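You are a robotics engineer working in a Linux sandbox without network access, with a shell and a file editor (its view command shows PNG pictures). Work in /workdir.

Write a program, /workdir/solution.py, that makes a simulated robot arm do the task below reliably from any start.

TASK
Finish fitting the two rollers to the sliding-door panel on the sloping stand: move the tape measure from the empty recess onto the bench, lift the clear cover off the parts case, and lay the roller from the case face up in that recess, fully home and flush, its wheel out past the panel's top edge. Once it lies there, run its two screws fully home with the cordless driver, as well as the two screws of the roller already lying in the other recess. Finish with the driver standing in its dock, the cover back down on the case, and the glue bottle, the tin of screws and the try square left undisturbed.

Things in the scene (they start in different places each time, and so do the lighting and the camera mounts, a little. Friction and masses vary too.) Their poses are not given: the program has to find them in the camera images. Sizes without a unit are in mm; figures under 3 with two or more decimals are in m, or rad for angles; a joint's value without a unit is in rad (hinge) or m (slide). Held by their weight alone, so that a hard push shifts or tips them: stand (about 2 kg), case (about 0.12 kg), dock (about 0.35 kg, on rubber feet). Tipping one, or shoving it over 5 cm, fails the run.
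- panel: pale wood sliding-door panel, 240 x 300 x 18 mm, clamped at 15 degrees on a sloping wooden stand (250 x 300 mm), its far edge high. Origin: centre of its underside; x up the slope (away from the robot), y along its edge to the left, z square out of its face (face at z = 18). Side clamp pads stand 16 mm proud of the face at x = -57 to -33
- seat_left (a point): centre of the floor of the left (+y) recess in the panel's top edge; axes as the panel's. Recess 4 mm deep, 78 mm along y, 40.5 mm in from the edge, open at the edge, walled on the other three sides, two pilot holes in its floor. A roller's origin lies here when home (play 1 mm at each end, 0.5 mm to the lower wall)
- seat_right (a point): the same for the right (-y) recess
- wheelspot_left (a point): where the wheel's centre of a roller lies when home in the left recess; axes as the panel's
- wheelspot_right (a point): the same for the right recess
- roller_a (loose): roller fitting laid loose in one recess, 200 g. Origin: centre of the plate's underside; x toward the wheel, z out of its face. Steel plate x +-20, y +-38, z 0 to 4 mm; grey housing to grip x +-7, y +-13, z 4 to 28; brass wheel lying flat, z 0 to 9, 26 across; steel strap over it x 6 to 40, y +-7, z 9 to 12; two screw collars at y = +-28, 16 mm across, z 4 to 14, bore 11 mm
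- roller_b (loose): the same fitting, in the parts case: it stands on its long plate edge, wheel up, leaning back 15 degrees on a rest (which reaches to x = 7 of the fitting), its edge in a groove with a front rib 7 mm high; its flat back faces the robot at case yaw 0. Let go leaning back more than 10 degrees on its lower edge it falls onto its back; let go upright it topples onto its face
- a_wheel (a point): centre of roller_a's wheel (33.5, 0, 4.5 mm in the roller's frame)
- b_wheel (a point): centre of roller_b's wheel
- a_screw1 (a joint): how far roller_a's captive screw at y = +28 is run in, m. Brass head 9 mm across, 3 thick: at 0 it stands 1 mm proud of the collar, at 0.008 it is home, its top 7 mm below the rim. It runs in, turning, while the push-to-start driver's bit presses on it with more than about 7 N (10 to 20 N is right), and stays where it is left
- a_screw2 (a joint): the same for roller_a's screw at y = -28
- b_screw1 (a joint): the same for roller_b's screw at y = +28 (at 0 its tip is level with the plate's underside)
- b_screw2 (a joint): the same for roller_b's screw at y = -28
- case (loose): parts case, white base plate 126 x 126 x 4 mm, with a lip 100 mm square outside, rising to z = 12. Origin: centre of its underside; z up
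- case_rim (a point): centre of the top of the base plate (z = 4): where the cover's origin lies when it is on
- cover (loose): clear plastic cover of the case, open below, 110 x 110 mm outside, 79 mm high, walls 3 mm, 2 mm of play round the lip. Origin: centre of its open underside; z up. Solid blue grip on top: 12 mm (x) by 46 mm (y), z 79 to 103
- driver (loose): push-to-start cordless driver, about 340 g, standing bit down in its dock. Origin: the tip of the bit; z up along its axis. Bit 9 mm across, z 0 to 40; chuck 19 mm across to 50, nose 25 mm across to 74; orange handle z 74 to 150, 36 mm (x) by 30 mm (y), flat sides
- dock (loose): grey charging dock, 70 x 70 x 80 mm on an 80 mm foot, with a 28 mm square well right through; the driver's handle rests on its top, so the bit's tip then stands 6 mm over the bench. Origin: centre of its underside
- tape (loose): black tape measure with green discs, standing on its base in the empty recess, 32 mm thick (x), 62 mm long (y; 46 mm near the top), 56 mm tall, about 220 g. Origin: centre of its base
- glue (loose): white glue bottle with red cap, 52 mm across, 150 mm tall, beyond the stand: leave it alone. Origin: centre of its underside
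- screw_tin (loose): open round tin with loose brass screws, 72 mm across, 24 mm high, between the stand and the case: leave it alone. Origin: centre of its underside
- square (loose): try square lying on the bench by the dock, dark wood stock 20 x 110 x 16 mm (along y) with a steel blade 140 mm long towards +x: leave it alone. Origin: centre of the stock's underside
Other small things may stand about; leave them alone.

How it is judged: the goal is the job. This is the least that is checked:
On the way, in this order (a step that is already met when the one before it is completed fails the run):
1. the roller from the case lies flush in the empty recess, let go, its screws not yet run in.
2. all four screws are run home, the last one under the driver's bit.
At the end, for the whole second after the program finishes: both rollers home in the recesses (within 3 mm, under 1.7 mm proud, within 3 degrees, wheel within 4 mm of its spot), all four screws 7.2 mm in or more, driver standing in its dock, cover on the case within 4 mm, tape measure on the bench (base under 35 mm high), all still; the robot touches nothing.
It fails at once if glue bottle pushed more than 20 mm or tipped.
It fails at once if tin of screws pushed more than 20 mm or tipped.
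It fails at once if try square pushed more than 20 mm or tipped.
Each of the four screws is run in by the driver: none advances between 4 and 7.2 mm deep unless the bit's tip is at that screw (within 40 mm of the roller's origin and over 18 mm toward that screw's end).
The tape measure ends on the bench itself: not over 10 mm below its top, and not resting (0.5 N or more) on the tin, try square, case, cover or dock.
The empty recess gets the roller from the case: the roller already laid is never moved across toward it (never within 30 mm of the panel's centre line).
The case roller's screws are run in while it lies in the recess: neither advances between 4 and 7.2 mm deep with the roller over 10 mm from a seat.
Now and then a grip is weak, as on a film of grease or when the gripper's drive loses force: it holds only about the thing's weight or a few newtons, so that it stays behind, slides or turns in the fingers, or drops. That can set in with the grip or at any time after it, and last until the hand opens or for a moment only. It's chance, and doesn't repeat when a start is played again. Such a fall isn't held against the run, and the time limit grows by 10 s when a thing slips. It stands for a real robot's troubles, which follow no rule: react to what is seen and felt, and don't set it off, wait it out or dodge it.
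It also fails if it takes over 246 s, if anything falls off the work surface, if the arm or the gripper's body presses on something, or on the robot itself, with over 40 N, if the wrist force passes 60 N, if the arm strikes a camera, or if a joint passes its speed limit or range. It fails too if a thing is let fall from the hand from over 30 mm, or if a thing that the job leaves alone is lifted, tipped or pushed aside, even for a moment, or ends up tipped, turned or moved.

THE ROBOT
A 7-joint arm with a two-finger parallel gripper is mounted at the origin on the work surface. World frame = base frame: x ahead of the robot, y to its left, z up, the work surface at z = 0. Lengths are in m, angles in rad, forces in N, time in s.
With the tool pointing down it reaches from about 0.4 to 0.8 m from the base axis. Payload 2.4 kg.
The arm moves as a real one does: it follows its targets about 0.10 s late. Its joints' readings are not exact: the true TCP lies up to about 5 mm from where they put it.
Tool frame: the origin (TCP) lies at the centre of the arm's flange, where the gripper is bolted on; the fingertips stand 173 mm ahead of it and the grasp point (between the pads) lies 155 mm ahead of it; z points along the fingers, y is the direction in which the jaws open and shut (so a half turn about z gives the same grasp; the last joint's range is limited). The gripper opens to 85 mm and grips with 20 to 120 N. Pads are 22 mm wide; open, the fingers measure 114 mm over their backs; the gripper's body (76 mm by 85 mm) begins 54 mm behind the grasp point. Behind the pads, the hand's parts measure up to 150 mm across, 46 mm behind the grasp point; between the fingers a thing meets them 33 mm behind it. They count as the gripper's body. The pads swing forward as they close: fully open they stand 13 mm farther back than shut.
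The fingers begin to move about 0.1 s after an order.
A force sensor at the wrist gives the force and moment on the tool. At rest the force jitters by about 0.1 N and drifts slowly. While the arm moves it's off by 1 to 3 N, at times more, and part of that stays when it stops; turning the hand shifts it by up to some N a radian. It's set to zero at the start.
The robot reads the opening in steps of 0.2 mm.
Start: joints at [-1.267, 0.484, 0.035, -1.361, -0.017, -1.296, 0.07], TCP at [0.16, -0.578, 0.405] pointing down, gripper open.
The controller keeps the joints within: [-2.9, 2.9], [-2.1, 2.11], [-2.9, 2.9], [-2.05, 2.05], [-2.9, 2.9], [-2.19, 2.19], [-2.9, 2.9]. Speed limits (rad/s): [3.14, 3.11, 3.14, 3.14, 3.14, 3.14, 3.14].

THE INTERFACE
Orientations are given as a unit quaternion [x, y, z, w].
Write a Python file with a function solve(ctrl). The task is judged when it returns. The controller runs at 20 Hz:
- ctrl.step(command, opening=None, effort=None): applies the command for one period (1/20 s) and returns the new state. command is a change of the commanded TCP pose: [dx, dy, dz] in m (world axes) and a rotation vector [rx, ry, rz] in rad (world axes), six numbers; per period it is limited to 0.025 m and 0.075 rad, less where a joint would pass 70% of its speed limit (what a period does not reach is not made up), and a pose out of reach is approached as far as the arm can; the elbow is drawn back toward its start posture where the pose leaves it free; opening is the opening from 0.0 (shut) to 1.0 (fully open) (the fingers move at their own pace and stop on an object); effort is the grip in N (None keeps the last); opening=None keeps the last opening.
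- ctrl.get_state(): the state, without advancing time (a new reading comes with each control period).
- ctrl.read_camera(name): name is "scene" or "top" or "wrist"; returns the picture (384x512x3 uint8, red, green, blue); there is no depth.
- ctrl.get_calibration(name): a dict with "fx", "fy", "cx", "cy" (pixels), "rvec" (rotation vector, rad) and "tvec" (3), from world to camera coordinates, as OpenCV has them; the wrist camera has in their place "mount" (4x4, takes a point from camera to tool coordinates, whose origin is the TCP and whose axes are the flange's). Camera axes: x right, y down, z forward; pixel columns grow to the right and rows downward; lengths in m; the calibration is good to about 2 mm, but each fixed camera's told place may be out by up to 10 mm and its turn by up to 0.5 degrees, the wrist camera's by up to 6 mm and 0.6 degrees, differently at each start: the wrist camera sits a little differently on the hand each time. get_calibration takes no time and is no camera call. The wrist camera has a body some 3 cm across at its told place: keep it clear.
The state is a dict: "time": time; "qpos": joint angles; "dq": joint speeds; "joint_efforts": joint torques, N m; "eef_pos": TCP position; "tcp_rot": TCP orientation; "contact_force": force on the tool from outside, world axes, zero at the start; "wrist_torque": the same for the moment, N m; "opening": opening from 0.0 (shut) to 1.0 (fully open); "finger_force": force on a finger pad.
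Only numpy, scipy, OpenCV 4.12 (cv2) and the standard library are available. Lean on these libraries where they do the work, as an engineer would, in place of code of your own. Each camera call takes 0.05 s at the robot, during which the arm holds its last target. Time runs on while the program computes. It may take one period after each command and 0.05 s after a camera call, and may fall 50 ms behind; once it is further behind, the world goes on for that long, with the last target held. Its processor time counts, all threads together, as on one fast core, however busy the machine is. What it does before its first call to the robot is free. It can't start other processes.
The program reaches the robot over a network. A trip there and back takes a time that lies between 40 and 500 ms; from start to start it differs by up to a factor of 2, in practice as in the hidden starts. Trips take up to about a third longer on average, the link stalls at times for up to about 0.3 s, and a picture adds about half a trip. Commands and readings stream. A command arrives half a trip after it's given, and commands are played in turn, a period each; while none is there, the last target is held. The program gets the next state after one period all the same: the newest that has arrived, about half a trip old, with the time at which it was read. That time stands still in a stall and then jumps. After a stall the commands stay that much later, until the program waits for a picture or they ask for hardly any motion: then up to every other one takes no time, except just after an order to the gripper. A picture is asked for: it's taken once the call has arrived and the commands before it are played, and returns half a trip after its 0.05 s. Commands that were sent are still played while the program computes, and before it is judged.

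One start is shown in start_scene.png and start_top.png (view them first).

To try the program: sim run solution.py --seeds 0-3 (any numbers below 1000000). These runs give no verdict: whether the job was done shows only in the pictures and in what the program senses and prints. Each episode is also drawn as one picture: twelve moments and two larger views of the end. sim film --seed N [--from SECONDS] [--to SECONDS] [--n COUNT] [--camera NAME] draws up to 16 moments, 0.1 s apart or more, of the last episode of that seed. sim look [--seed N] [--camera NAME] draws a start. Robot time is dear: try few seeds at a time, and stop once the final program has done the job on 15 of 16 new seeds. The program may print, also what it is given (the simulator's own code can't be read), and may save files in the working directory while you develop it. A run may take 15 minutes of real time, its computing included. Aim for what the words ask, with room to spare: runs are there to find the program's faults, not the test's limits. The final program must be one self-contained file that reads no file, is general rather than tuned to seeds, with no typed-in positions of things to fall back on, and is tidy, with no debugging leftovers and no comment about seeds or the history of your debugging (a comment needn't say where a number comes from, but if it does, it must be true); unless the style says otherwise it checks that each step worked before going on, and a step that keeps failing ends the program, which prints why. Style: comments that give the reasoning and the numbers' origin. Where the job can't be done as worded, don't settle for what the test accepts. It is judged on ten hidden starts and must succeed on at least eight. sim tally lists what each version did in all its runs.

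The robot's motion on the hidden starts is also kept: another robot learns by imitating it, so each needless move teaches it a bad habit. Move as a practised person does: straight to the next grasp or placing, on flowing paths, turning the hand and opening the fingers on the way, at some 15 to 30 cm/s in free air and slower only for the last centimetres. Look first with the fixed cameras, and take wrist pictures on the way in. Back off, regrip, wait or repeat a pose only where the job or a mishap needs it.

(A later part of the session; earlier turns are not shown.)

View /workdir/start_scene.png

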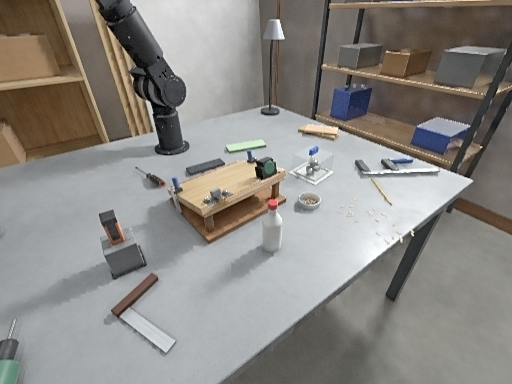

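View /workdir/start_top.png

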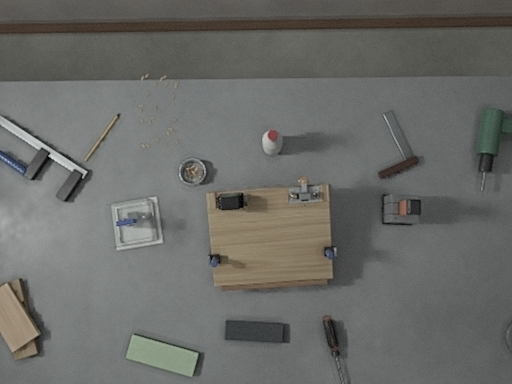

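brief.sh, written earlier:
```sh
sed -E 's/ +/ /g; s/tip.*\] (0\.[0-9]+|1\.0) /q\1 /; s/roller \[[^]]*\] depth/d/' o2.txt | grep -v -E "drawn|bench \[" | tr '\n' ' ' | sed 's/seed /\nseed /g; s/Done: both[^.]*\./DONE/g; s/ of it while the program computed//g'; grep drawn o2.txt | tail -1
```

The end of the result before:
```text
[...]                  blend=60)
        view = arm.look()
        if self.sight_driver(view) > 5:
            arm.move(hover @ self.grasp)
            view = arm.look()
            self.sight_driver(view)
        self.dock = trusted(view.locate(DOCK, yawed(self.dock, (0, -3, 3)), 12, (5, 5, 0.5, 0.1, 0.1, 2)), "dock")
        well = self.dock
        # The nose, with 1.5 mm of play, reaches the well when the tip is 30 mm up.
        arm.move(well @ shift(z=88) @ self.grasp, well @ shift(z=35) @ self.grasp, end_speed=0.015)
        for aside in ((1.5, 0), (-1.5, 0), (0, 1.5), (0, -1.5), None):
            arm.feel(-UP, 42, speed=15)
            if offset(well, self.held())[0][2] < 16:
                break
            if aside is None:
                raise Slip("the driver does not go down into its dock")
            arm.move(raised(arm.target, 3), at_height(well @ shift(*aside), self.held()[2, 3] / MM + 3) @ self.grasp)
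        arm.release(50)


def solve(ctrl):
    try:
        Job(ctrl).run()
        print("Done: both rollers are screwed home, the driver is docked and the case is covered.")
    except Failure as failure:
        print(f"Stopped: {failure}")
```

```bash
cd /workdir && cat src/e_job.py
```

```bash
cd /workdir && cat src/d_arm.py; cat brief.sh
```

```text


# ---------------------------------------------------------------------------------------------
# Grasps, and finding a thing again after it has slipped.
# ---------------------------------------------------------------------------------------------

# A grasp is the hand's pose in the thing's frame. The fingertips reach 18 mm past the grasp point,
# which the calibrated wrist camera shows as 15 mm.
TAPE_GRASP = shift(z=38) @ turn(z=90) @ DOWN  # across the flat sides, above the middle
COVER_GRASP = shift(z=99) @ turn(z=90) @ DOWN  # fingertips 5 mm above the lid
DRIVER_GRASP = shift(z=123) @ DOWN  # the handle's top stays some 6 mm short of the palm
# Between case and recess the roller turns half round and pitches by 60 degrees. Held at a slant
# from the wheel's side it needs no regrip: the hand leans 26 degrees at the case and 34 at the
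# panel, which stretches the arm about equally. The pads' lowest corner stays 2 mm above the collars.
ROLLER_GRASP = shift(2.5, 0, 34) @ turn(y=49) @ DOWN
ROLLER_IN_CASE = shift(1, 0, 23.3) @ turn(z=180) @ turn(y=SLOPE - 90)  # measured

# How far a pose may be from its guess: mm along and degrees about x, y, z.
FROM_ABOVE = (20, 20, 4, 0.3, 0.3, 3)  # seen only by the overhead camera so far
SEEN_BEFORE = (4, 4, 2, 0.3, 0.3, 2)  # seen by the wrist camera, with the arm in another posture

# A way of lying: the thing's pose on its support, a grasp for it, and its width between the pads.
Rest = namedtuple("Rest", "pose grasp width")
# `effort`: tape and cover are gripped lightly, to give in the fingers rather than overload the wrist.
# `tilt`: how many degrees off level a fit may put it; the cover's grip is too small to show a tilt.
# `marks`: (point, radius, colour, least share) patches that tell the thing from chance edges.
Part = namedtuple("Part", "name shape effort tilt marks rests")

TAPE_PART = Part("tape measure", TAPE, 30, 2, [((0, y, 28), 8, BLACK + GREEN, 0.75) for y in (0, -14, 14)], [
    Rest(np.eye(4), TAPE_GRASP, 32),
    Rest(shift(-28, 0, 16) @ turn(y=90), shift(-8, 0, 28) @ turn(y=-90) @ turn(z=90) @ DOWN, 56),
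    Rest(shift(0, 28, 31) @ turn(x=90), shift(0, 12, 24) @ turn(x=-90) @ turn(z=90) @ DOWN, 32),
    Rest(shift(z=56) @ DOWN, shift(z=18) @ turn(z=90), 32)])
COVER_PART = Part("cover", COVER_GRIP, 30, 0.1, [((0, y, 97), 3, BLUE, 0.7) for y in (0, -14, 14)],
                  [Rest(np.eye(4), COVER_GRASP, 12)])
ROLLER_PART = Part("roller", ROLLER, 60, 5, [((0, 0, 22), 6, GREY, 0.7), ((36, 0, 8), 10, BRASS, 0.2)],
                   [Rest(np.eye(4), shift(0, 0, 34) @ turn(y=20) @ DOWN, 26)])
DRIVER_PART = Part("driver", WHOLE_DRIVER, 70, 0.1, [((18, 0, 82), 15, ORANGE, 0.04)],
                   [Rest(shift(z=6), DRIVER_GRASP, 30)])


def trusted(fit, name, least=0.35):
    """The fitted pose, if enough of the model's edges were found in the picture."""
    T, share = fit
    if share < least:
        raise Slip(f"the {name} is not where it was expected")
    return T


def apart(A, B):
    """Distance in mm, seen from above."""
    return np.linalg.norm((A - B)[:2, 3]) / MM


def pivoted(T, point, axis, angles):
    """Copies of a pose, turned about one of its own axes through a point (mm) of it."""
    return [T @ shift(*point) @ turn(**{axis: a}) @ inv(shift(*point)) for a in angles]


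def shows_marks(view, part, T):
    """Whether the part's colours are in the picture, clear of the hand, where pose T puts them."""
    eye = view.camera[:3, 3]
    for point, radius, colour, least in part.marks:
        centre = apply(T, np.array(point) * MM)
        u, v = np.rint(view.project(centre)).astype(int)
        r = int(radius * MM * view.focal[0] / np.linalg.norm(centre - eye))
        patch = view.mask(colour)[max(v - r, 0):max(v + r + 1, 0), max(u - r, 0):max(u + r + 1, 0)]
        hidden = any(shape.hides(apply(inv(P), [centre]), apply(inv(P), eye))[0] for shape, P in view.blockers)
        if hidden or np.count_nonzero(patch) < least * (2 * r + 1) ** 2:
            return False
    return True


def support_under(view, pixel, panel):
    """The pose of the spot on the panel's face, or else on the bench, that a pixel shows."""
    face = panel @ shift(z=18)
    on_panel = (np.abs(apply(inv(face), view.on_plane(pixel, face))[:2]) < (0.13, 0.15)).all()
    support = face if on_panel else shift(z=BENCH_READING)
    return pose(view.on_plane(pixel, support) - support[:3, 3]) @ support


def changed_spots(before, now, colour, panel):
    """The spots where two overhead pictures differ and the colour shows in the second."""
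    gain = np.median(before.smooth, axis=(0, 1)) / np.median(now.smooth, axis=(0, 1))
    changed = (np.abs(now.smooth * gain - before.smooth).max(2) > 22).astype(np.uint8)  # well above the noise
    changed = cv2.morphologyEx(changed, cv2.MORPH_OPEN, np.ones((3, 3)))  # edges flicker as the camera shakes
    _, labels = cv2.connectedComponents(cv2.morphologyEx(changed, cv2.MORPH_CLOSE, np.ones((5, 5))))
    labels[now.mask(colour) == 0] = 0
    patches = [np.argwhere(labels == i)[:, ::-1] for i in np.flatnonzero(np.bincount(labels.ravel()) >= 25)[1:]]
    return [support_under(now, patch.mean(0), panel) for patch in patches]


def find_fallen(view, part, spot, heights):
    """Try every way of lying, and every yaw, on the part's colour near a spot of its support.

    `heights` are those above the support (mm) at which it may lie. Returns (share of edges, pose, Rest).
    """
    point, _, colour, _ = part.marks[0]
    mask = view.mask(colour)
    fits = [(0.0, None, None)]
    for x, y, height, rest in product((-30, 0, 30), (-30, 0, 30), heights, part.rests):
        mark = apply(rest.pose, np.array(point) * MM)
        anchor = spot @ shift(x, y, height) @ pose(mark * UP)
        if cv2.getRectSubPix(mask, (25, 25), view.project(anchor[:3, 3]).tolist()).mean() < 25:
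            continue
        guesses = [anchor @ turn(z=a) @ pose(-mark) @ rest.pose for a in range(0, 360, 10)]
        for i, start in view.search(part.shape, guesses, 20, 3):
            T, share = view.refine(part.shape, start, guesses[i], (20, 20, 1.5, part.tilt, part.tilt, 10), spot)
            if shows_marks(view, part, T):
                fits.append((share, T, rest))
    return max(fits, key=lambda fit: fit[0])


# ---------------------------------------------------------------------------------------------
# The job.
# ---------------------------------------------------------------------------------------------

BENCH_READING = 4  # mm: the bench's usual height by the arm's own readings (measured by touch)
OVERHEAD = 225  # mm: the hand's height for crossing the panel; nothing there reaches 170
PRESS = 15  # N: the middle of the driver's 10 to 20 N
HEAD_OUT, HEAD_HOME = 15, 7  # mm: the top of a screw's head above the roller's underside
TRIES = 4


class Job:
    """Each step takes `again`: True after a mishap, when things may have moved or still be held."""

    def __init__(self, ctrl):
        self.arm = Arm(ctrl)
        self.start = self.arm.hand  # from here the arm hides nothing from the overhead camera
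        self.first_view = top = self.arm.fixed_view("top")
        self.arm.calibrate_camera()
        self.panel, self.case, self.dock = find_panel(top), find_case(top), find_dock(top)
        self.side = tape_side(top, self.panel)
        self.bench = Bench(top)
        # Keep clear the stand and the case, and the room beyond each that the slanted hand needs.
        self.bench.reserve(self.panel, -145, 400, 175)
        self.bench.reserve(self.case, -65, 250, 65)
        self.top_error = np.eye(4)  # from the overhead camera's places to the arm's
        self.grasp = self.rest = None  # how the thing in the hand is held, and how it lay
        self.tape = self.seat(self.side)  # where each loose thing was last known to be
        self.cover = self.roller = None
        # The new roller's screws come first: they stand at a known height, which gauges the bit's.
        self.screws = [(side, end) for side in (self.side, -self.side) for end in (self.side, -self.side)]
        self.gauged = False  # whether the bit's length in the present grip has been felt
        self.untouched = True  # whether the first screw still stands at its full height

    def run(self):
        for step in (self.move_tape, self.uncover_case, self.fit_roller, self.run_screws, self.cover_case):
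            for attempt in range(TRIES):
                try:
                    step(again=attempt > 0)
                    break
                except Slip as mishap:
                    print(f"{step.__name__}, try {attempt + 1}, at {self.arm.state['time']:.1f} s: {mishap}")
            else:
                raise Failure(f"{step.__name__} went wrong {TRIES} times")
        self.arm.move(raised(self.arm.target, 60))

    # -- Shared moves ---------------------------------------------------------------------------

    def seat(self, side):
        return self.panel @ seat_on_panel(side)

    def held(self):
        """The pose of the thing in the hand."""
        return self.arm.hand @ inv(self.grasp)

    def pick(self, part, T, rest, *via):
        """Come down on the thing at pose T, the last stretch straight, and grip it."""
        hand = T @ rest.grasp
        self.arm.move(*(via or [hand @ shift(z=-30)]), hand, blend=60)
        self.grasp, self.rest = rest.grasp, rest
        self.arm.grip(rest.width, part.effort)

    def set_down(self, spot, lift, height, blend):
        """Carry the held thing through `lift` and at `height` to a spot, and lower it by touch."""
        hand = at_height(spot, BENCH_READING) @ self.rest.pose @ self.grasp
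        self.arm.move(lift, at_height(hand, height), raised(hand, 6), blend=blend, end_speed=0.01)
        if not self.arm.feel(-UP, 20):
            raise Slip("the bench was not felt")
        print('bench', offset(hand, self.arm.hand)[0])  #D
        self.arm.release(self.rest.width + 22)
        return self.held()

    def retrieve(self, part, last, usual):
        """Find a thing that got away, and return its pose and Rest.

        Most often it has stayed where it `last` was, lying in the `usual` way. If not, the arm
        moves aside and the overhead picture shows what has changed since the start.
        """
        arm = self.arm
        arm.release(max(usual.width, min(arm.gap, 70)) + 12)
        lost = arm.hand
        if apart(lost, last) < 150:
            view = self.look_down(last, OVERHEAD + last[2, 3] / MM / 4, path_point(lost)[5] / DEG)
            T, share = view.locate(part.shape, yawed(last, (0, -5, 5)), 12, (6, 6, 0.5, 0.3, 0.3, 4))
            print('stayed', share, shows_marks(view, part, T))  #D
            if share > 0.45 and shows_marks(view, part, T):  # many edges lack contrast even at the exact pose
                return T, usual
        arm.move(at_height(arm.target, 260), halfway_round(lost, self.start, 260), self.start)
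        arm.settle(1)
        marked = part.marks[0][2]
        spots = [self.top_error @ T for T in changed_spots(self.first_view, arm.fixed_view("top"), marked,
                                                            inv(self.top_error) @ self.panel)]
        # Nearest first; changes that the job itself has made count as farther off.
        others = [T for T in (self.tape, self.cover, self.case, self.seat(self.side)) if T is not None]
        spots.sort(key=lambda spot: apart(spot, lost) + 300 * any(apart(spot, T) < 45 for T in others))
        for spot in spots[:5]:
            view = self.look_down(spot, OVERHEAD + spot[2, 3] / MM / 4, np.arctan2(spot[1, 3], spot[0, 3]) / DEG + 90)
            # The case's plate and lip raise a thing by 4 to 12 mm.
            share, T, rest = find_fallen(view, part, spot, (0, 8) if apart(spot, self.case) < 90 else (0,))
            print('fallen', spot[:3, 3] / MM, share)  #D
            if share > 0.47 and not (part is ROLLER_PART and apart(T, self.seat(-self.side)) < 20):
                return T, rest
        raise Failure(f"the {part.name} is lost, or lies in a way that the hand cannot pick up")

    def look_down(self, spot, height, yaw):
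        """A wrist picture of a spot from `height` mm, the hand no nearer the base than it can reach."""
        place = spot[:3, 3] * max(1, 0.42 / np.hypot(*spot[:2, 3]))
        above = at_height(pose(place) @ turn(z=yaw) @ DOWN, height)
        if abs(wrist_twist(above)) > 150:
            above = above @ turn(z=np.sign(wrist_twist(above)) * 30)
        self.arm.move(at_height(self.arm.target, max(OVERHEAD, self.arm.target[2, 3] / MM)),
                      halfway_round(self.arm.target, above, 250), above, gap=FULL_GAP)
        return self.arm.look()

    def pick_again(self, part, T, rest):
        """Take a closer look at a retrieved thing, and go in by touch, as it may lie among others."""
        arm = self.arm
        # A half turn gives the same grip; only the roller has to be held one way round.
        if part is not ROLLER_PART and abs(wrist_twist(T @ rest.grasp)) > 150:
            rest = rest._replace(grasp=rest.grasp @ turn(z=180))
        # The finger links (150 mm across) and the gripper's body must stay clear of the stand.
        knuckles = np.array([*product((-20, 20), (-75, 75), [-46]), *product((-42, 42), (-42, 42), [-54])]) * MM
        x, y, z = apply(inv(self.panel) @ T @ rest.grasp, knuckles).T / MM
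        if not within_reach(T @ rest.grasp) or ((np.abs(x) < 130) & (np.abs(y) < 158) & (z < 22)).any():
            raise Failure(f"the {part.name} has fallen where the arm cannot grip it")
        above = raised(T @ rest.grasp @ shift(z=-25), 40)
        arm.move(at_height(above, max(arm.target[2, 3], above[2, 3]) / MM), above, gap=rest.width + 16)
        fit = arm.look().locate(part.shape, yawed(T, (0, -4, 4)), 8, (6, 6, 0.5, 0.3, 0.3, 5))
        T = trusted(fit, part.name)
        hand, inward = T @ rest.grasp, (T @ rest.grasp)[:3, 2]
        arm.move(hand @ shift(z=-30), speed=0.1, end_speed=0.015)
        # On a lying roller the open fingers go on until they meet its collars, which sets their depth.
        if arm.feel(inward, 36 if part is ROLLER_PART and T[2, 2] > 0.7 else 30, speed=15):
            arm.move(arm.target @ shift(z=-1.5))
        print('again', offset(hand, arm.target)[0])  #D
        self.grasp, self.rest = rest.grasp, rest
        if offset(hand, arm.target)[0][2] < -9:
            raise Slip("something is in the way of the fingers")
        arm.grip(rest.width, part.effort)
        return T

    # -- Tape measure and cover -----------------------------------------------------------------

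    def move_tape(self, again):
        arm = self.arm
        if not again:
            self.pick_tape()
        elif not arm.held_gap:
            self.tape, self.rest = self.retrieve(TAPE_PART, self.tape, self.rest or TAPE_PART.rests[0])
            support = self.tape @ inv(self.rest.pose)
            if support[2, 3] < 10 * MM and apart(support, self.case) > 130:
                self.bench.reserve(support, -45, 45, 45)
< truncated lines 266-353 >
...ver is not down on the case")

    # -- Roller ---------------------------------------------------------------------------------

    def fit_roller(self, again):
        arm, in_case = self.arm, Rest(ROLLER_IN_CASE, ROLLER_GRASP, 26)
        if not again:
            self.roller, self.rest = self.case @ ROLLER_IN_CASE, in_case
            above = raised(self.roller @ ROLLER_GRASP, 60)
            arm.move(at_height(arm.target, 165), at_height(above, 155), above, gap=38)
            view = arm.look()
            case = trusted(view.locate(CASE, yawed(self.case, (0, -3, 3)), 12, SEEN_BEFORE, depths=(-3, 0, 3)), "case")
            self.roller = trusted(view.locate(ROLLER, [case @ ROLLER_IN_CASE], 12, (3, 5, 1, 0.5, 1, 2), axes=case),
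                                  "roller")
            if not shows_marks(view, ROLLER_PART, self.roller):  # the empty rest has much the same edges
                raise Slip("the roller is not on its rest")
            self.pick(ROLLER_PART, self.roller, in_case, raised(self.roller @ ROLLER_GRASP, 30))
            # Up along the rest and out of the groove, then upright, which draws the arm back in.
            way = [self.roller @ shift(40) @ ROLLER_GRASP, at_height(case @ turn(z=150) @ DOWN, 205)]
        else:
            if not arm.held_gap:
                self.roller = self.pick_again(ROLLER_PART, *self.retrieve(ROLLER_PART, self.roller, self.rest))
            way = [at_height(arm.target, 215)]
        hover = self.seat(self.side) @ shift(3, 0, 22) @ self.grasp
        arm.move(*way, raised(hover, 45), hover)
        # The play is 1 mm at each end. Should the plate catch on the rim, try again a little aside.
        for attempt, aside in enumerate((0, 0, 1, -1)):
            seat = self.sight_recess()
            down, at_wall = self.lay_roller(seat @ shift(y=aside))
            if down and (at_wall or attempt):  # a weak grip gives way before the wall can be felt
                break
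            arm.move(seat @ shift(3, 0, 22) @ self.grasp)
        else:
            raise Slip("the roller does not go down into the recess")
        arm.release(38)
        self.roller, self.rest = seat, ROLLER_PART.rests[0]
        # Distance from the camera is measured poorly, so it is held fixed. A roller that rode up on
        # the 4 mm rim would still show, as a shift across the picture and a roll of 3 degrees.
        view = arm.look()
        roller = trusted(view.locate(ROLLER, [seat], 6, (3, 3, 0.3, 0.5, 1.5, 1.5), axes=view.camera), "roller")
        across = (roller - seat)[:3, 3] @ view.camera[:3, :2] / MM
        print('laid', across, offset(seat, roller)[1])  #D
        if np.abs(across).max() > 2 or np.abs(offset(seat, roller)[1]).max() > 2.2:
            raise Slip("the roller does not lie flush")

    def sight_recess(self):
        """Measure the held roller and the recess in one picture, so that the camera's errors cancel."""
        arm, seat = self.arm, self.seat(self.side)
        for _ in range(3):
            view = arm.look(0.15)
            expected = self.held()
            fit = view.locate(ROLLER, [expected], 4, (2, 1, 2, 0.5, 3, 0.5), axes=seat)
            if fit[1] < 0.58:  # it may have slid, or swung about the pinched corner of its housing
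                swung = view.locate(ROLLER, pivoted(expected, (4, 0, 25), "y", range(-30, 91, 5)), 9,
                                    (5, 1, 5, 1, 5, 1), axes=seat, depths=(-5, 0, 5), keep=6)
                fit = swung if swung[1] > fit[1] + 0.03 else fit
            roller = trusted(fit, "held roller")
            self.grasp = inv(roller) @ arm.hand
            print('held', *offset(expected, roller), round(fit[1], 2))  #D
            if np.linalg.norm(offset(expected, roller)[1]) < 6:
                break
            hover = seat @ shift(3, 0, 22) @ self.grasp
            if not within_reach(hover):
                raise Failure("the roller has turned so far in the fingers that the arm cannot lay it")
            arm.move(hover)
        view.blockers.append((ROLLER, roller))
        seat = trusted(view.locate(SEAT[self.side], [seat], 12, (4, 4, 3, 0.2, 0.2, 0.5), axes=seat,
                                   depths=range(-9, 10, 3), keep=6), "recess", 0.5)
        print('seat', *offset(self.seat(self.side), seat))  #D
        self.panel = seat @ inv(seat_on_panel(self.side))
        return seat

    def lay_roller(self, seat):
        """Lower the roller 2 mm short of home, toward the open edge, and slide it to the lower wall.

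        Returns whether it went down to the floor (the rim is 4 mm higher), and whether it met the wall.
        """
        arm = self.arm
        arm.move(seat @ shift(2, 0, 12) @ self.grasp, seat @ shift(2, 0, 6) @ self.grasp, end_speed=0.01)
        arm.line_up(self.grasp)
        down = arm.feel(-seat[:3, 2], 12, force=3.5) and offset(seat, self.held())[0][2] < 2.2
        print('floor', down, offset(seat, self.held())[0])  #D
        return down, down and arm.feel(-seat[:3, 0], 9, speed=7, force=4)

    # -- Screws ---------------------------------------------------------------------------------

    def run_screws(self, again):
        arm = self.arm
        if arm.held_gap:  # whatever went wrong, the way to a good grip is through the dock
            self.dock_driver()
        elif again:
            arm.release(50)
        driver = self.sight_dock()
        if self.screws:
            self.gauged = False
            self.pick(DRIVER_PART, driver, DRIVER_PART.rests[0], raised(driver @ DRIVER_GRASP, 55))
            # The bit leaves the well after 74 mm, before the path starts to bend.
            way = [raised(arm.target, 170), raised(self.hover_by_screw(*self.screws[0]), 20)]
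            while self.screws:
                way = self.run_screw(*self.screws[0], way, again)
                del self.screws[0]
            self.dock_driver()

    def sight_dock(self):
        """Go over the dock, and return the pose of the driver that stands in it."""
        self.arm.move(at_height(self.arm.target, max(OVERHEAD, self.arm.target[2, 3] / MM) + 5),
                      self.dock @ shift(z=86) @ DRIVER_GRASP, gap=50)
        view = self.arm.look()
        dock, share = view.locate(DOCK_WITH_DRIVER, yawed(self.dock, (0, -3, 3)), 25, FROM_ABOVE, keep=5)
        if share < 0.55 and not shows_marks(view, DRIVER_PART, dock @ shift(z=6)):
            raise Failure("the driver is not in its dock, and the hand cannot stand a fallen driver up")
        self.dock = trusted((dock, share), "dock")
        view.blockers.append((DOCK, dock))
        return trusted(view.locate(WHOLE_DRIVER, yawed(dock @ shift(z=6), (0, -5, 5)), 3, (1, 1, 0.3, 0.1, 0.1, 5)),
                       "driver")

    def hover_by_screw(self, side, end):
        """Down-slope of the screw and above the housing: the bit shows against wood and hides nothing."""
        return self.seat(side) @ shift(-20, 28 * end, 36) @ self.grasp

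    def sight_driver(self, view):
        """Measure how the driver sits in the jaws, often a degree askew; return its tip's shift in mm."""
        expected = self.held()
        # Its depth is poorly seen from behind, and is kept unless the picture clearly says otherwise.
        guesses = [T for rolled in pivoted(expected, (0, 0, 123), "x", (0, -1, 1))
                   for T in pivoted(rolled, (0, 0, 123), "y", (0, -0.7, 0.7))]
        fit = view.locate(DRIVER, guesses, 3, (3, 3, 0.1, 1.5, 1, 0.1), axes=expected, keep=5)
        if fit[1] < 0.65:
            guesses = [T @ shift(z=z) for T in pivoted(expected, (0, 0, 123), "y", range(-24, 25, 3))
                       for z in range(-24, 9, 4)]
            slid = view.locate(DRIVER, guesses, 8, (8, 3, 3, 1.5, 3, 0.1), axes=expected, keep=8)
            fit = slid if slid[1] > fit[1] + 0.05 else fit
        driver = trusted(fit, "held driver")
        self.grasp = inv(driver) @ self.arm.hand
        view.blockers.append((WHOLE_DRIVER, driver))
        print('tip', *offset(self.arm.hand @ inv(DRIVER_GRASP), driver), round(fit[1], 2), end=' ')  #D
        return np.linalg.norm(offset(expected, driver)[0])

    def run_screw(self, side, end, way, again):
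        """Run one screw home, and return the waypoint that draws the bit out of its collar."""
        arm = self.arm
        # The bit has 1 mm of play in the bore. Should it stop on the rim, look again; and if a
        # fresh grip has not helped either, try a little aside.
        for aside in [(0, 0), (0, 0)] + again * [(0, -1), (-1, 0), (1, 0), (0, 1)]:
            arm.move(*way, self.hover_by_screw(side, end), blend=60 if len(way) > 1 else 14)
            view = arm.look(0.15)
            unloaded = arm.force
            if self.sight_driver(view) > (1.4 if self.gauged else 5):  # sightings repeat to 0.6 mm
                raise Slip("the driver has shifted in the fingers")
            seat = self.seat(side)
            roller = trusted(view.locate(ROLLER, [seat], 8, (4, 4, 0.1 if self.gauged else 2, 0.1, 0.1, 1), axes=seat),
                             "roller")
            # Shadows pull the whole outline aside by up to 1 mm; the bores themselves are what counts.
            roller, _ = view.locate(BORES, [roller], 1, (1, 1, 0.01, 0.01, 0.01, 1), axes=seat)
            screw = pose(apply(roller, np.array([0, 28 * end, HEAD_OUT]) * MM) - seat[:3, 3]) @ seat @ shift(*aside)
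            if self.gauged:
                way = [screw @ shift(z=10), screw @ shift(z=2)]
            elif self.untouched:
                screw = self.gauge_bit(screw, screw, view)
                # If the aim has moved, lift off, or friction would hold the bit where it touched.
                way = [screw @ shift(z=1.5)] if np.linalg.norm(offset(screw, self.held())[0]) > 0.4 else []
            else:  # after a regrip no screw's height is known, but that of the housing's top is
                housing = screw @ shift(0, -28 * end, 28 - HEAD_OUT)
                screw = self.gauge_bit(housing, screw, view)
                way = [screw @ shift(0, -28 * end, 22), screw @ shift(z=22), screw @ shift(z=2)]
            if way:
                arm.move(*(T @ self.grasp for T in way), blend=12)
                arm.line_up(self.grasp)
            error = self.press(screw, unloaded) - (HEAD_OUT - HEAD_HOME)
            print('roller', offset(seat, roller)[0], 'depth', round(error + 8, 2))  #D
            home = error > -1.5  # below the rim, 7 mm higher, only the end of its travel stops a screw
            # What was felt of the roller's height serves for the next look, and the next screw.
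            self.panel = self.panel @ shift(z=offset(seat, screw)[0][2] - HEAD_OUT - home * error)
            way = [screw @ shift(z=22) @ self.grasp]
            if home:
                print(f"screw {5 - len(self.screws)} stopped {HEAD_OUT - HEAD_HOME + error:.1f} mm in")
                return way
        raise Slip("the bit keeps stopping short")

    def gauge_bit(self, surface, screw, view):
        """Touch a surface of the roller with the bit, and return the screw's corrected pose."""
        arm, down = self.arm, -screw[:3, 2]
        # By the pictures alone, the height of the bit above the roller is good to 5 mm.
        arm.move(surface @ shift(z=14) @ self.grasp, surface @ shift(z=7) @ self.grasp, end_speed=0.007)
        self.untouched = False
        if not arm.feel(down, 16, speed=7):
            raise Slip("the bit did not meet the roller")
        self.gauged = True
        print('touch', offset(surface, self.held())[0], end=' ')  #D
        # The picture fixed the line of sight to the screw; the touch tells how far along it lies.
        # That line slants 18 degrees, so each mm of depth moves the aim by a third of a mm.
        sight = (screw - view.camera)[:3, 3]
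        return pose(sight / (sight @ down) * ((self.held() - surface)[:3, 3] @ down)) @ screw

    def press(self, screw, unloaded):
        """Push along the screw until it goes no farther; return the depth (mm) below `screw`.

        The screw gives way at about 8 N; the push builds up to PRESS only where it stops.
        """
        arm, down = self.arm, -screw[:3, 2]
        zero = max(arm.force @ down, unloaded @ down)  # the second, should the bit touch already
        depths, slack = [], 0
        for _ in range(200):
            push = zero - arm.force @ down
            depths.append(-offset(screw, self.held())[0][2] - 0.02 * push)  # the grip gives 0.3 mm at 15 N
            if push > 11 and len(depths) > 8 and depths[-1] - depths[-8] < 0.1:
                return depths[-1]
            # A screw turns only above 7 N. If the hand goes deeper against little more than the
            # driver's weight (3.3 N), or deeper than a screw can go, the fingers slide on the handle.
            slack += (depths[-1] - depths[-2]) * (3 < push < 5.3) if len(depths) > 1 else 0
            if slack > 2 or depths[-1] > HEAD_OUT - HEAD_HOME + 2.5:
                raise Slip("the driver slides in the fingers")
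            # Feed briskly in the bore, and gently at its mouth and its end, where the bit may stop dead.
            gain = 2.0 if 2.3 < depths[-1] < 5 and push > 5.3 else 0.6  # mm/s per N
            arm.advance(down, np.clip(gain * (PRESS - push), -5, 11 if push > 5.3 else 6) * PERIOD)
        raise Slip("the screw does not come to a stop")

    def dock_driver(self):
        arm = self.arm
        # Draw the bit straight out first. Staying 70 mm above the dock for the look leaves room
        # for a driver that has slid down in the fingers.
        hover = self.dock @ shift(z=150)
        arm.move(pose(self.held()[:3, 2] * 60 * MM) @ arm.target, raised(hover, 25) @ self.grasp, hover @ self.grasp,
                 blend=60)
        view = arm.look()
        if self.sight_driver(view) > 5:
            arm.move(hover @ self.grasp)
            view = arm.look()
            self.sight_driver(view)
        self.dock = trusted(view.locate(DOCK, yawed(self.dock, (0, -3, 3)), 12, (5, 5, 0.5, 0.1, 0.1, 2)), "dock")
        well = self.dock
        # The nose, with 1.5 mm of play, reaches the well when the tip is 30 mm up.
        arm.move(well @ shift(z=88) @ self.grasp, well @ shift(z=35) @ self.grasp, end_speed=0.015)
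        for aside in ((1.5, 0), (-1.5, 0), (0, 1.5), (0, -1.5), None):
            arm.feel(-UP, 42, speed=15)
            print('docked', offset(well, self.held())[0])  #D
            if offset(well, self.held())[0][2] < 16:
                break
            if aside is None:
                raise Slip("the driver does not go down into its dock")
            arm.move(raised(arm.target, 3), at_height(well @ shift(*aside), self.held()[2, 3] / MM + 3) @ self.grasp)
        arm.release(50)


def solve(ctrl):
    try:
        Job(ctrl).run()
        print("Done: both rollers are screwed home, the driver is docked and the case is covered.")
    except Failure as failure:
        print(f"Stopped: {failure}")
```

```text


# ---------------------------------------------------------------------------------------------
# The arm. A "hand" pose has the tool's axes and its origin at the grasp point between the pads.
# ---------------------------------------------------------------------------------------------

PERIOD = 0.05
FLANGE_TO_HAND = shift(z=155)
FULL_GAP = 85  # mm
SPEED, TURN_RATE = 0.28, 1.2  # m/s and rad/s: under the controller's caps, which would clip a step
ACCELERATION = 0.6  # m/s^2: mild, as the arm overshoots by over 1 mm after a hard stop
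DOWN = turn(x=180)  # a hand pointing down a thing's z axis, the camera on its +x side


class Slip(Exception):
    """A grasp or a placing went wrong in a way that another try can put right."""


def raised(T, mm):
    return shift(z=mm) @ T


def at_height(T, mm):
    return raised(T, mm - T[2, 3] / MM)


def path_point(T):
    """A hand pose as position, tilt from the vertical and yaw, for interpolating paths.

    The last joint is at mid-range with the camera facing away from the base, so yaw is unwrapped
    about that direction and no path turns through the joint's stops.
    """
    axis = np.cross(UP, -T[:3, 2])
    tilt = axis / (np.linalg.norm(axis) + 1e-12) * np.arctan2(np.linalg.norm(axis), -T[2, 2])
    level = pose(rotvec=-tilt) @ T
    bearing = np.arctan2(T[1, 3], T[0, 3])
    yaw = bearing + (np.arctan2(level[1, 0], level[0, 0]) - bearing + np.pi) % (2 * np.pi) - np.pi
    return np.r_[T[:3, 3], tilt[:2], yaw]


def wrist_twist(T):
    """About how far (degrees) the last joint is from mid-range with the hand at T."""
    return (path_point(T)[5] - np.arctan2(T[1, 3], T[0, 3])) / DEG


def within_reach(T):
    """Shoulder height (268 mm), wrist to grasp point (296) and arm length (847) were fitted to joint readings."""
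    stretch = np.linalg.norm((T @ shift(z=-296))[:3, 3] / MM - 268 * UP)
    return 445 < stretch < 840 and abs(wrist_twist(T)) < 163


def halfway_round(A, B, height):
    """A waypoint that keeps a long swing from A to B from cutting in toward the base."""
    p = (path_point(A) + path_point(B)) / 2
    reach = (np.hypot(*A[:2, 3]) + np.hypot(*B[:2, 3])) / 2
    return pose((*p[:2] * reach / np.hypot(*p[:2]), height * MM), UP * p[5]) @ DOWN


def plan_path(waypoints, blend, speed, end_speed):
    """Hand poses, one per period, along the waypoints with corners rounded over up to `blend` m."""
    corners = np.array([path_point(T) for T in waypoints])
    points = [corners[0]]
    t = np.linspace(0, 1, 25)[1:, None]
    for i in range(1, len(corners) - 1):
        # The first and last legs stay straight for at least 40% of their length.
        enter, leave = (corners[i] + (corners[j] - corners[i]) * min(
            0.6 if j in (0, len(corners) - 1) else 0.5,
            blend / (np.linalg.norm((corners[j] - corners[i])[:3]) + 1e-9)) for j in (i - 1, i + 1))
        points += list(points[-1] + t * (enter - points[-1]))
        points += list((1 - t) ** 2 * enter + 2 * t * (1 - t) * corners[i] + t ** 2 * leave)
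    points = np.array(points + list(points[-1] + t * (corners[-1] - points[-1])))
    # Turning counts as distance, so that one speed profile limits both.
    steps = np.diff(points, axis=0) * np.repeat([1, SPEED / TURN_RATE], 3)
    length = np.maximum(np.linalg.norm(steps[:, :3], axis=1), np.linalg.norm(steps[:, 3:], axis=1))
    moving = length > 1e-8
    if not moving.any():
        return [waypoints[-1]]
    points, steps, length = points[np.r_[True, moving]], steps[moving], length[moving]
    bend = np.linalg.norm(np.diff(steps / length[:, None], axis=0), axis=1) * 2 / (length[1:] + length[:-1])
    v = np.r_[0, np.minimum(speed, np.sqrt(2 * ACCELERATION / (bend + 1e-9))), end_speed]
    for i in range(len(length)):
        v[i + 1] = min(v[i + 1], np.sqrt(v[i] ** 2 + 2 * ACCELERATION * length[i]))
    for i in reversed(range(len(length))):
        v[i] = min(v[i], np.sqrt(v[i + 1] ** 2 + 2 * ACCELERATION * length[i]))
    times = np.r_[0, np.cumsum(2 * length / (v[1:] + v[:-1]))]
    ticks = np.linspace(0, times[-1], int(np.ceil(times[-1] / PERIOD)) + 1)
    if not end_speed:
        ticks = np.r_[ticks, times[-1]]
    samples = np.column_stack([np.interp(ticks, times, column) for column in points.T])
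    samples = gaussian_filter1d(samples, 1, axis=0, mode="nearest")  # takes the jerk out
    return [pose(p[:3], (*p[3:5], 0)) @ turn(z=p[5] / DEG) @ DOWN for p in samples[:-1]] + [waypoints[-1]]


Grip = namedtuple("Grip", "hand width effort")


class Arm:
    """Motion, touch, gripper and cameras."""

    def __init__(self, ctrl):
        self.ctrl = ctrl
        self.state = ctrl.get_state()
        self.target = self.hand
        self.fresh = True  # False while the link stalls and the readings stand still
        self.held_gap = None  # the jaws' gap on the thing they hold
        self.last_grip = None  # kept until the thing has been carried off
        self.calibration = {name: ctrl.get_calibration(name) for name in ("top", "scene", "wrist")}
        self.mount = np.array(self.calibration["wrist"]["mount"])

    @property
    def hand(self):
        return pose(self.state["eef_pos"], Rotation.from_quat(self.state["tcp_rot"]).as_rotvec()) @ FLANGE_TO_HAND

    @property
    def force(self):
        return np.array(self.state["contact_force"])

    @property
    def gap(self):
        return self.state["opening"] * FULL_GAP

    def step(self, target=None, gap=None, effort=None):
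        target = self.target if target is None else target
        before, after = (T @ inv(FLANGE_TO_HAND) for T in (self.target, target))
        state = self.ctrl.step(np.r_[after[:3, 3] - before[:3, 3], rotation_between(before, after)],
                               None if gap is None else gap / FULL_GAP, effort)
        self.fresh = state["time"] > self.state["time"]
        self.state, self.target = state, target
        if self.held_gap and self.gap < self.held_gap - 5:
            self.held_gap = None
            raise Slip("it slipped out of the fingers")

    def move(self, *waypoints, gap=None, blend=80, speed=SPEED, end_speed=0.0):
        """Flow through the waypoints; the fingers go to `gap` once half the way is done."""
        path = plan_path([self.target, *waypoints], blend * MM, speed, end_speed)
        limit = max(20, np.linalg.norm(self.force) + 10)  # N: beyond any load plus sensor error
        grip, self.last_grip = self.last_grip, None
        for i, T in enumerate(path):
            self.step(T, gap if i == len(path) // 2 else None)
            # A sound grip holds its force to a few per cent. If it fades while the thing is barely
            # off its support, gripping again here is quicker and safer than losing it on the way.
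            if grip and self.state["finger_force"] < 0.75 * grip.effort \
                    and np.linalg.norm(offset(grip.hand, self.target)[0]) < 25:
                self.regrip(grip)
                return self.move(*waypoints, gap=gap, blend=blend, speed=speed, end_speed=end_speed)
            if np.linalg.norm(self.force) > limit:
                self.back_off()
                raise Slip("the hand ran into something")

    def back_off(self):
        """Take the target back to the hand and 3 mm on, away from what it pushes against."""
        way = (self.hand - self.target)[:3, 3] + self.force / np.linalg.norm(self.force) * 3 * MM
        steps = int(np.linalg.norm(way) / 0.02) + 1
        for _ in range(steps):
            self.step(pose(way / steps) @ self.target)

    def settle(self, drift=0.15):
        """Hold until the hand, which trails its targets, moves under `drift` mm per period."""
        for _ in range(20):
            before = self.hand
            self.step()
            if self.fresh and np.linalg.norm(offset(before, self.hand)[0]) < drift \
                    and np.linalg.norm(offset(self.target, self.hand)[0]) < 2:
                return
        self.target = self.hand  # the controller cut a step short: count on from where the hand is

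    def line_up(self, grasp):
        """Hold, 0.6 s at most, until the held thing is within 0.3 mm of its line of descent.

        The arm swings up to 1 mm wide after a move, and once a thing touches, friction keeps it there.
        """
        errors = []
        for _ in range(12):
            self.step()
            errors.append(offset(self.target @ inv(grasp), self.hand @ inv(grasp))[0][:2])
            if len(errors) > 1 and np.linalg.norm(errors[-2:], axis=1).max() < 0.3:
                return
        lasting = np.mean(errors[-6:], axis=0)
        if np.linalg.norm(lasting) > 0.7:  # no swing, but a step that the controller cut short: make it up
            wanted, self.target = self.target, self.target @ inv(grasp) @ shift(*lasting) @ grasp
            self.move(wanted)

    def lead(self, direction):
        """How far (mm) the target is ahead of the hand."""
        return (self.target - self.hand)[:3, 3] @ direction / MM

    def advance(self, direction, mm):
        """One step in contact. While the link stalls the force is unknown, so the hand holds."""
        self.step(pose(direction * mm * MM) @ self.target)
        while not self.fresh:
            self.step()

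    def feel(self, direction, distance, speed=10.0, force=4.5):
        """Creep up to `distance` mm at `speed` mm/s until something pushes back; True if it did.

        The arm is stiff (some 15 N within the first millimetre on the bench), so the target is
        never let far ahead of the hand, and is taken back to it at the touch. `force` has to be
        above the 3 N by which the sensor errs in motion.
        """
        readings = []
        while distance > 0:
            lead = self.lead(direction)
            stride = speed * PERIOD if lead < 0.5 + 0.2 * speed else 0
            distance -= max(stride, 0.02)
            self.advance(direction, stride)
            # The sensor's zero wanders with the arm's motion, so only a recent rise counts, and
            # while the arm is still braking it has to be 3 N larger.
            pushed = -self.force @ direction
            if readings and pushed - np.median(readings[-12:]) > force + (0 if stride else 3):
                self.advance(direction, -self.lead(direction))
                return True
            readings.append(pushed)
        return False

    def grip(self, width, effort):
        """Close on a thing `width` mm thick, and check by the gap that it is between the pads."""
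        self.step(gap=0, effort=effort)
        gaps = [self.gap]
        while len(gaps) < 30 and (len(gaps) < 4 or np.ptp(gaps[-3:]) > 0.3 or gaps[-1] > gaps[0] - 1
                                  or self.state["finger_force"] < 0.25 * effort):
            self.step()
            if self.fresh:
                gaps.append(self.gap)
        if not width - 6 < self.gap < width + 3:
            raise Slip(f"the jaws closed to {self.gap:.0f} mm instead of {width} mm")
        if self.state["finger_force"] < 0.25 * effort:
            raise Slip("the fingers did not build up their force")
        self.held_gap = self.gap
        self.last_grip = Grip(self.target, width, effort)

    def regrip(self, grip):
        """Put the thing back by touch, as it may have slid down, and grip it afresh."""
        print(f"at {self.state['time']:.1f} s the grip went weak: gripping again")
        back = (grip.hand - self.target)[:3, 3]
        distance = np.linalg.norm(back)
        if distance > 0.5 * MM:
            self.feel(back / distance, distance / MM, speed=15)
        self.release(grip.width + 12)
        self.move(grip.hand)
        self.grip(grip.width, grip.effort)
        self.last_grip = None

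    def release(self, gap):
        self.held_gap = self.last_grip = None
        clear = min(gap - 1, self.gap + 5)
        self.step(gap=gap)
        for _ in range(30):
            if self.gap > clear:
                return
            self.step()
        raise Failure("the fingers do not open")

    def fixed_view(self, name):
        calibration = self.calibration[name]
        return View(self.ctrl.read_camera(name), calibration, inv(pose(calibration["tvec"], calibration["rvec"])))

    def look(self, drift=0.5):
        """A wrist picture, taken once the hand is still enough for its pose to be known."""
        self.settle(drift)
        image = self.ctrl.read_camera("wrist")
        self.state = self.ctrl.get_state()
        flange = self.hand @ inv(FLANGE_TO_HAND)
        return View(image, self.calibration["wrist"], flange @ self.mount, [(hand_bulk(self.gap), flange)])

    def calibrate_camera(self):
        """Correct the wrist camera's told mount (up to 6 mm out) from its view of the open hand."""
        view = View(self.ctrl.read_camera("wrist"), self.calibration["wrist"], self.mount)
        seen, share = view.locate(OPEN_HAND, [shift(z=HAND_Z)], 9, (4, 4, 4, 0.5, 0.5, 0.5), depths=range(-6, 7, 2))
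        if share < 0.6:
            raise Failure("the wrist camera does not show the open fingers")
        self.mount = shift(z=HAND_Z) @ inv(seen) @ self.mount
sed -E 's/ +/ /g; s/tip.*\] (0\.[0-9]+|1\.0) /q\1 /; s/roller \[[^]]*\] depth/d/' o2.txt | grep -v -E "drawn|bench \[" | tr '\n' ' ' | sed 's/seed /\nseed /g; s/Done: both[^.]*\./DONE/g; s/ of it while the program computed//g'; grep drawn o2.txt | tail -1
```

```bash
cd /workdir && sed -n 255,360p src/e_job.py; cat ed.py; sed -n 1,50p src/a_fit.py
```

```text
    # -- Tape measure and cover -----------------------------------------------------------------

    def move_tape(self, again):
        arm = self.arm
        if not again:
            self.pick_tape()
        elif not arm.held_gap:
            self.tape, self.rest = self.retrieve(TAPE_PART, self.tape, self.rest or TAPE_PART.rests[0])
            support = self.tape @ inv(self.rest.pose)
            if support[2, 3] < 10 * MM and apart(support, self.case) > 130:
                self.bench.reserve(support, -45, 45, 45)
                return  # it lies flat on the bench, out of the way
            self.tape = self.pick_again(TAPE_PART, self.tape, self.rest)
        spot = self.bench.spot(55, self.tape, self.case) @ turn(z=heading(self.case))
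        # Either way round will do: take the one that leaves the hand turned as the cover needs it.
        spot = max((spot, spot @ turn(z=180)), key=lambda T: (T @ self.rest.pose @ self.grasp)[1, 0])
        # Out of the recess square to the panel, so as not to catch its walls.
        lift = arm.target @ shift(z=min(arm.target[2, 3] / MM - OVERHEAD, 0))
        self.tape = self.set_down(self.top_error @ spot, lift, OVERHEAD, blend=80)
        self.bench.reserve(spot, -30, 30, 40)

    def pick_tape(self):
        arm, seat = self.arm, self.seat(self.side)
        above = seat @ shift(z=75) @ TAPE_GRASP
        arm.move(at_height(above, 255), above, gap=56, blend=200)
        view = arm.look()
        # Wood grain can pass for the edges of so plain a box, so its blackness finds it first.
        tape = view.darkest(TAPE, view.darkest(TAPE, seat, 28), 8)
        fit = view.locate(TAPE, [tape @ turn(z=a) for a in (0, -4, 4)], 3, (4, 4, 3, 0.3, 0.3, 3), axes=seat)
        self.tape = trusted(fit, "tape measure", 0.3)
        view.blockers.append((TAPE, self.tape))
        guess = pose((self.tape - seat)[:3, 3]) @ self.panel
        panel = trusted(view.locate(PANEL, yawed(guess, (0, -0.7, 0.7)), 10, (8, 8, 3, 0.3, 0.3, 1),
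                                    depths=range(-6, 7, 2), keep=5), "panel")
        # What the overhead camera got wrong about the panel, it got wrong about the rest too.
        self.top_error = pose((panel - self.panel)[:3, 3] * (1, 1, 0))
        self.panel = panel
        self.case, self.dock = (raised(self.top_error @ T, BENCH_READING) for T in (self.case, self.dock))
        self.pick(TAPE_PART, self.tape, TAPE_PART.rests[0], self.tape @ shift(z=45) @ TAPE_GRASP)

    def uncover_case(self, again):
        arm, upright = self.arm, COVER_PART.rests[0]
        if not again:
            self.cover = self.case @ shift(z=4)
            arm.move(at_height(arm.target, 165), raised(self.cover @ COVER_GRASP, 55), gap=36)
            view = arm.look()
            self.case = trusted(view.locate(CASE, yawed(self.case, (0, -2, 2)), 18, FROM_ABOVE, depths=(-4, 0, 4)),
                                "case")
            self.cover = trusted(view.locate(COVER_GRIP, [self.case @ shift(z=4)], 5, (2, 2, 1, 0.1, 0.1, 2)), "cover")
            self.pick(COVER_PART, self.cover, upright)
        elif not arm.held_gap:
            self.cover = self.pick_again(COVER_PART, *self.retrieve(COVER_PART, self.cover, upright))
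        self.park_cover()

    def park_cover(self):
        spot = self.top_error @ self.bench.spot(85, self.case) @ turn(z=heading(self.case))
        self.grasp = COVER_GRASP  # the cover is the same either way round
        # The roller's wheel stands 72 mm high, so the rim rises 75 mm before it swings aside.
        self.cover = self.set_down(spot, at_height(self.arm.target, 215), 215, blend=30)

    def cover_case(self, again):
        arm, upright = self.arm, COVER_PART.rests[0]
        if not again:
            arm.move(at_height(arm.target, OVERHEAD), at_height(self.cover @ COVER_GRASP, 210),
                     self.cover @ COVER_GRASP, gap=36, blend=60)
            self.grasp, self.rest = COVER_GRASP, upright
            arm.grip(upright.width, COVER_PART.effort)
        else:
            if not arm.held_gap:
                self.cover = self.pick_again(COVER_PART, *self.retrieve(COVER_PART, self.cover, upright))
                askew = np.linalg.norm(offset(self.case, self.cover)[0]) < 130  # it lay partly on the case
            else:
                askew = True
            if askew:  # standing it on the bench squares it up again
                self.park_cover()
                self.cover = self.pick_again(COVER_PART, self.cover, upright)
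            self.grasp = COVER_GRASP
        # 70 mm up, the rim clears the tape measure too, should that stand on the way.
        hover = self.case @ shift(z=70) @ COVER_GRASP
        arm.move(at_height(arm.target, 185), hover, blend=40)
        view = arm.look()
        # The jaws fix the cover's place across the grip; along it, it may have slid.
        cover, _ = view.locate(COVER_GRIP, [self.held()], 4, (0.2, 2, 0.3, 0.1, 0.1, 0.1), axes=self.held())
        self.grasp = inv(cover) @ arm.hand
        view.blockers.append((COVER_GRIP, cover))
        self.case = trusted(view.locate(CASE, yawed(self.case, range(-6, 7, 2)), 18, (9, 9, 0.5, 0.1, 0.1, 3)), "case")
        arm.move(self.case @ shift(z=45) @ self.grasp, self.case @ shift(z=16) @ self.grasp, end_speed=0.012)
        arm.feel(-UP, 20, speed=12)
        print('covered', offset(self.case, self.held())[0], offset(COVER_GRASP, self.grasp)[0])  #D
        if offset(self.case, self.held())[0][2] > 9:  # 4 mm when down, 12 when caught on the lip
            raise Slip("the cover caught on the lip")
        arm.release(36)
        view = arm.look()
        self.case = trusted(view.locate(CASE, [self.case], 6, SEEN_BEFORE), "case")
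        self.cover = self.case @ shift(z=4)
        self.cover = trusted(view.locate(COVER_GRIP, [self.cover], 10, SEEN_BEFORE, depths=(0, -6)), "cover")
        print('cover', offset(self.case, self.cover)[0])  #D
        if np.linalg.norm(offset(self.case @ shift(z=4), self.cover)[0]) > 4:
            raise Slip("the cover is not down on the case")

    # -- Roller ---------------------------------------------------------------------------------

    def fit_roller(self, again):
        arm, in_case = self.arm, Rest(ROLLER_IN_CASE, ROLLER_GRASP, 26)
        if not again:
            self.roller, self.rest = self.case @ ROLLER_IN_CASE, in_case
def sub(f,*pairs):
    p='/workdir/src/'+f+'.py';s=open(p).read()
    for a,b in zip(pairs[::2],pairs[1::2]):
        if isinstance(a,tuple):
            i=s.index(a[0]);j=s.index(a[1],i) if a[1] else len(s);s=s[:i]+b+s[j:]
        else:
            assert a in s,a;s=s.replace(a,b)
    open(p,'w').write(s)
"""Fit the second roller to the sliding-door panel and screw both rollers home.

The overhead camera gives rough places. Each is refined with one wrist picture on the way in, by
fitting a model's edges. The arm's readings are up to 5 mm out while recess and screw bores leave
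1 mm of play, so the held thing and its target are measured in the same picture, a few cm apart,
where the errors cancel. Heights, which a camera measures worst, are found by touch.

Every step is checked by the jaws' gap, by force and depth, or by a picture. After a mishap the
step is tried again; if it keeps failing, the program stops and prints why.
"""

from collections import namedtuple
from functools import cached_property
from itertools import product

import cv2
import numpy as np
from scipy.ndimage import gaussian_filter1d
from scipy.spatial.transform import Rotation

cv2.setNumThreads(1)  # the processor time of all threads counts, so more threads gain nothing

MM = 1e-3
DEG = np.pi / 180
UP = np.array([0.0, 0.0, 1.0])


class Failure(Exception):
    """A step that cannot be completed; its text says why."""


# ---------------------------------------------------------------------------------------------
# Poses: 4x4 matrices in metres. Offsets are written in mm and degrees, like the parts' sizes.
# ---------------------------------------------------------------------------------------------

def pose(position=(0, 0, 0), rotvec=(0, 0, 0)):
    T = np.eye(4)
    T[:3, :3] = cv2.Rodrigues(np.array(rotvec, float))[0]
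    T[:3, 3] = position
    return T


def shift(x=0.0, y=0.0, z=0.0):
    return pose(np.array([x, y, z]) * MM)


def turn(x=0.0, y=0.0, z=0.0):
    return pose(rotvec=np.array([x, y, z]) * DEG)
```

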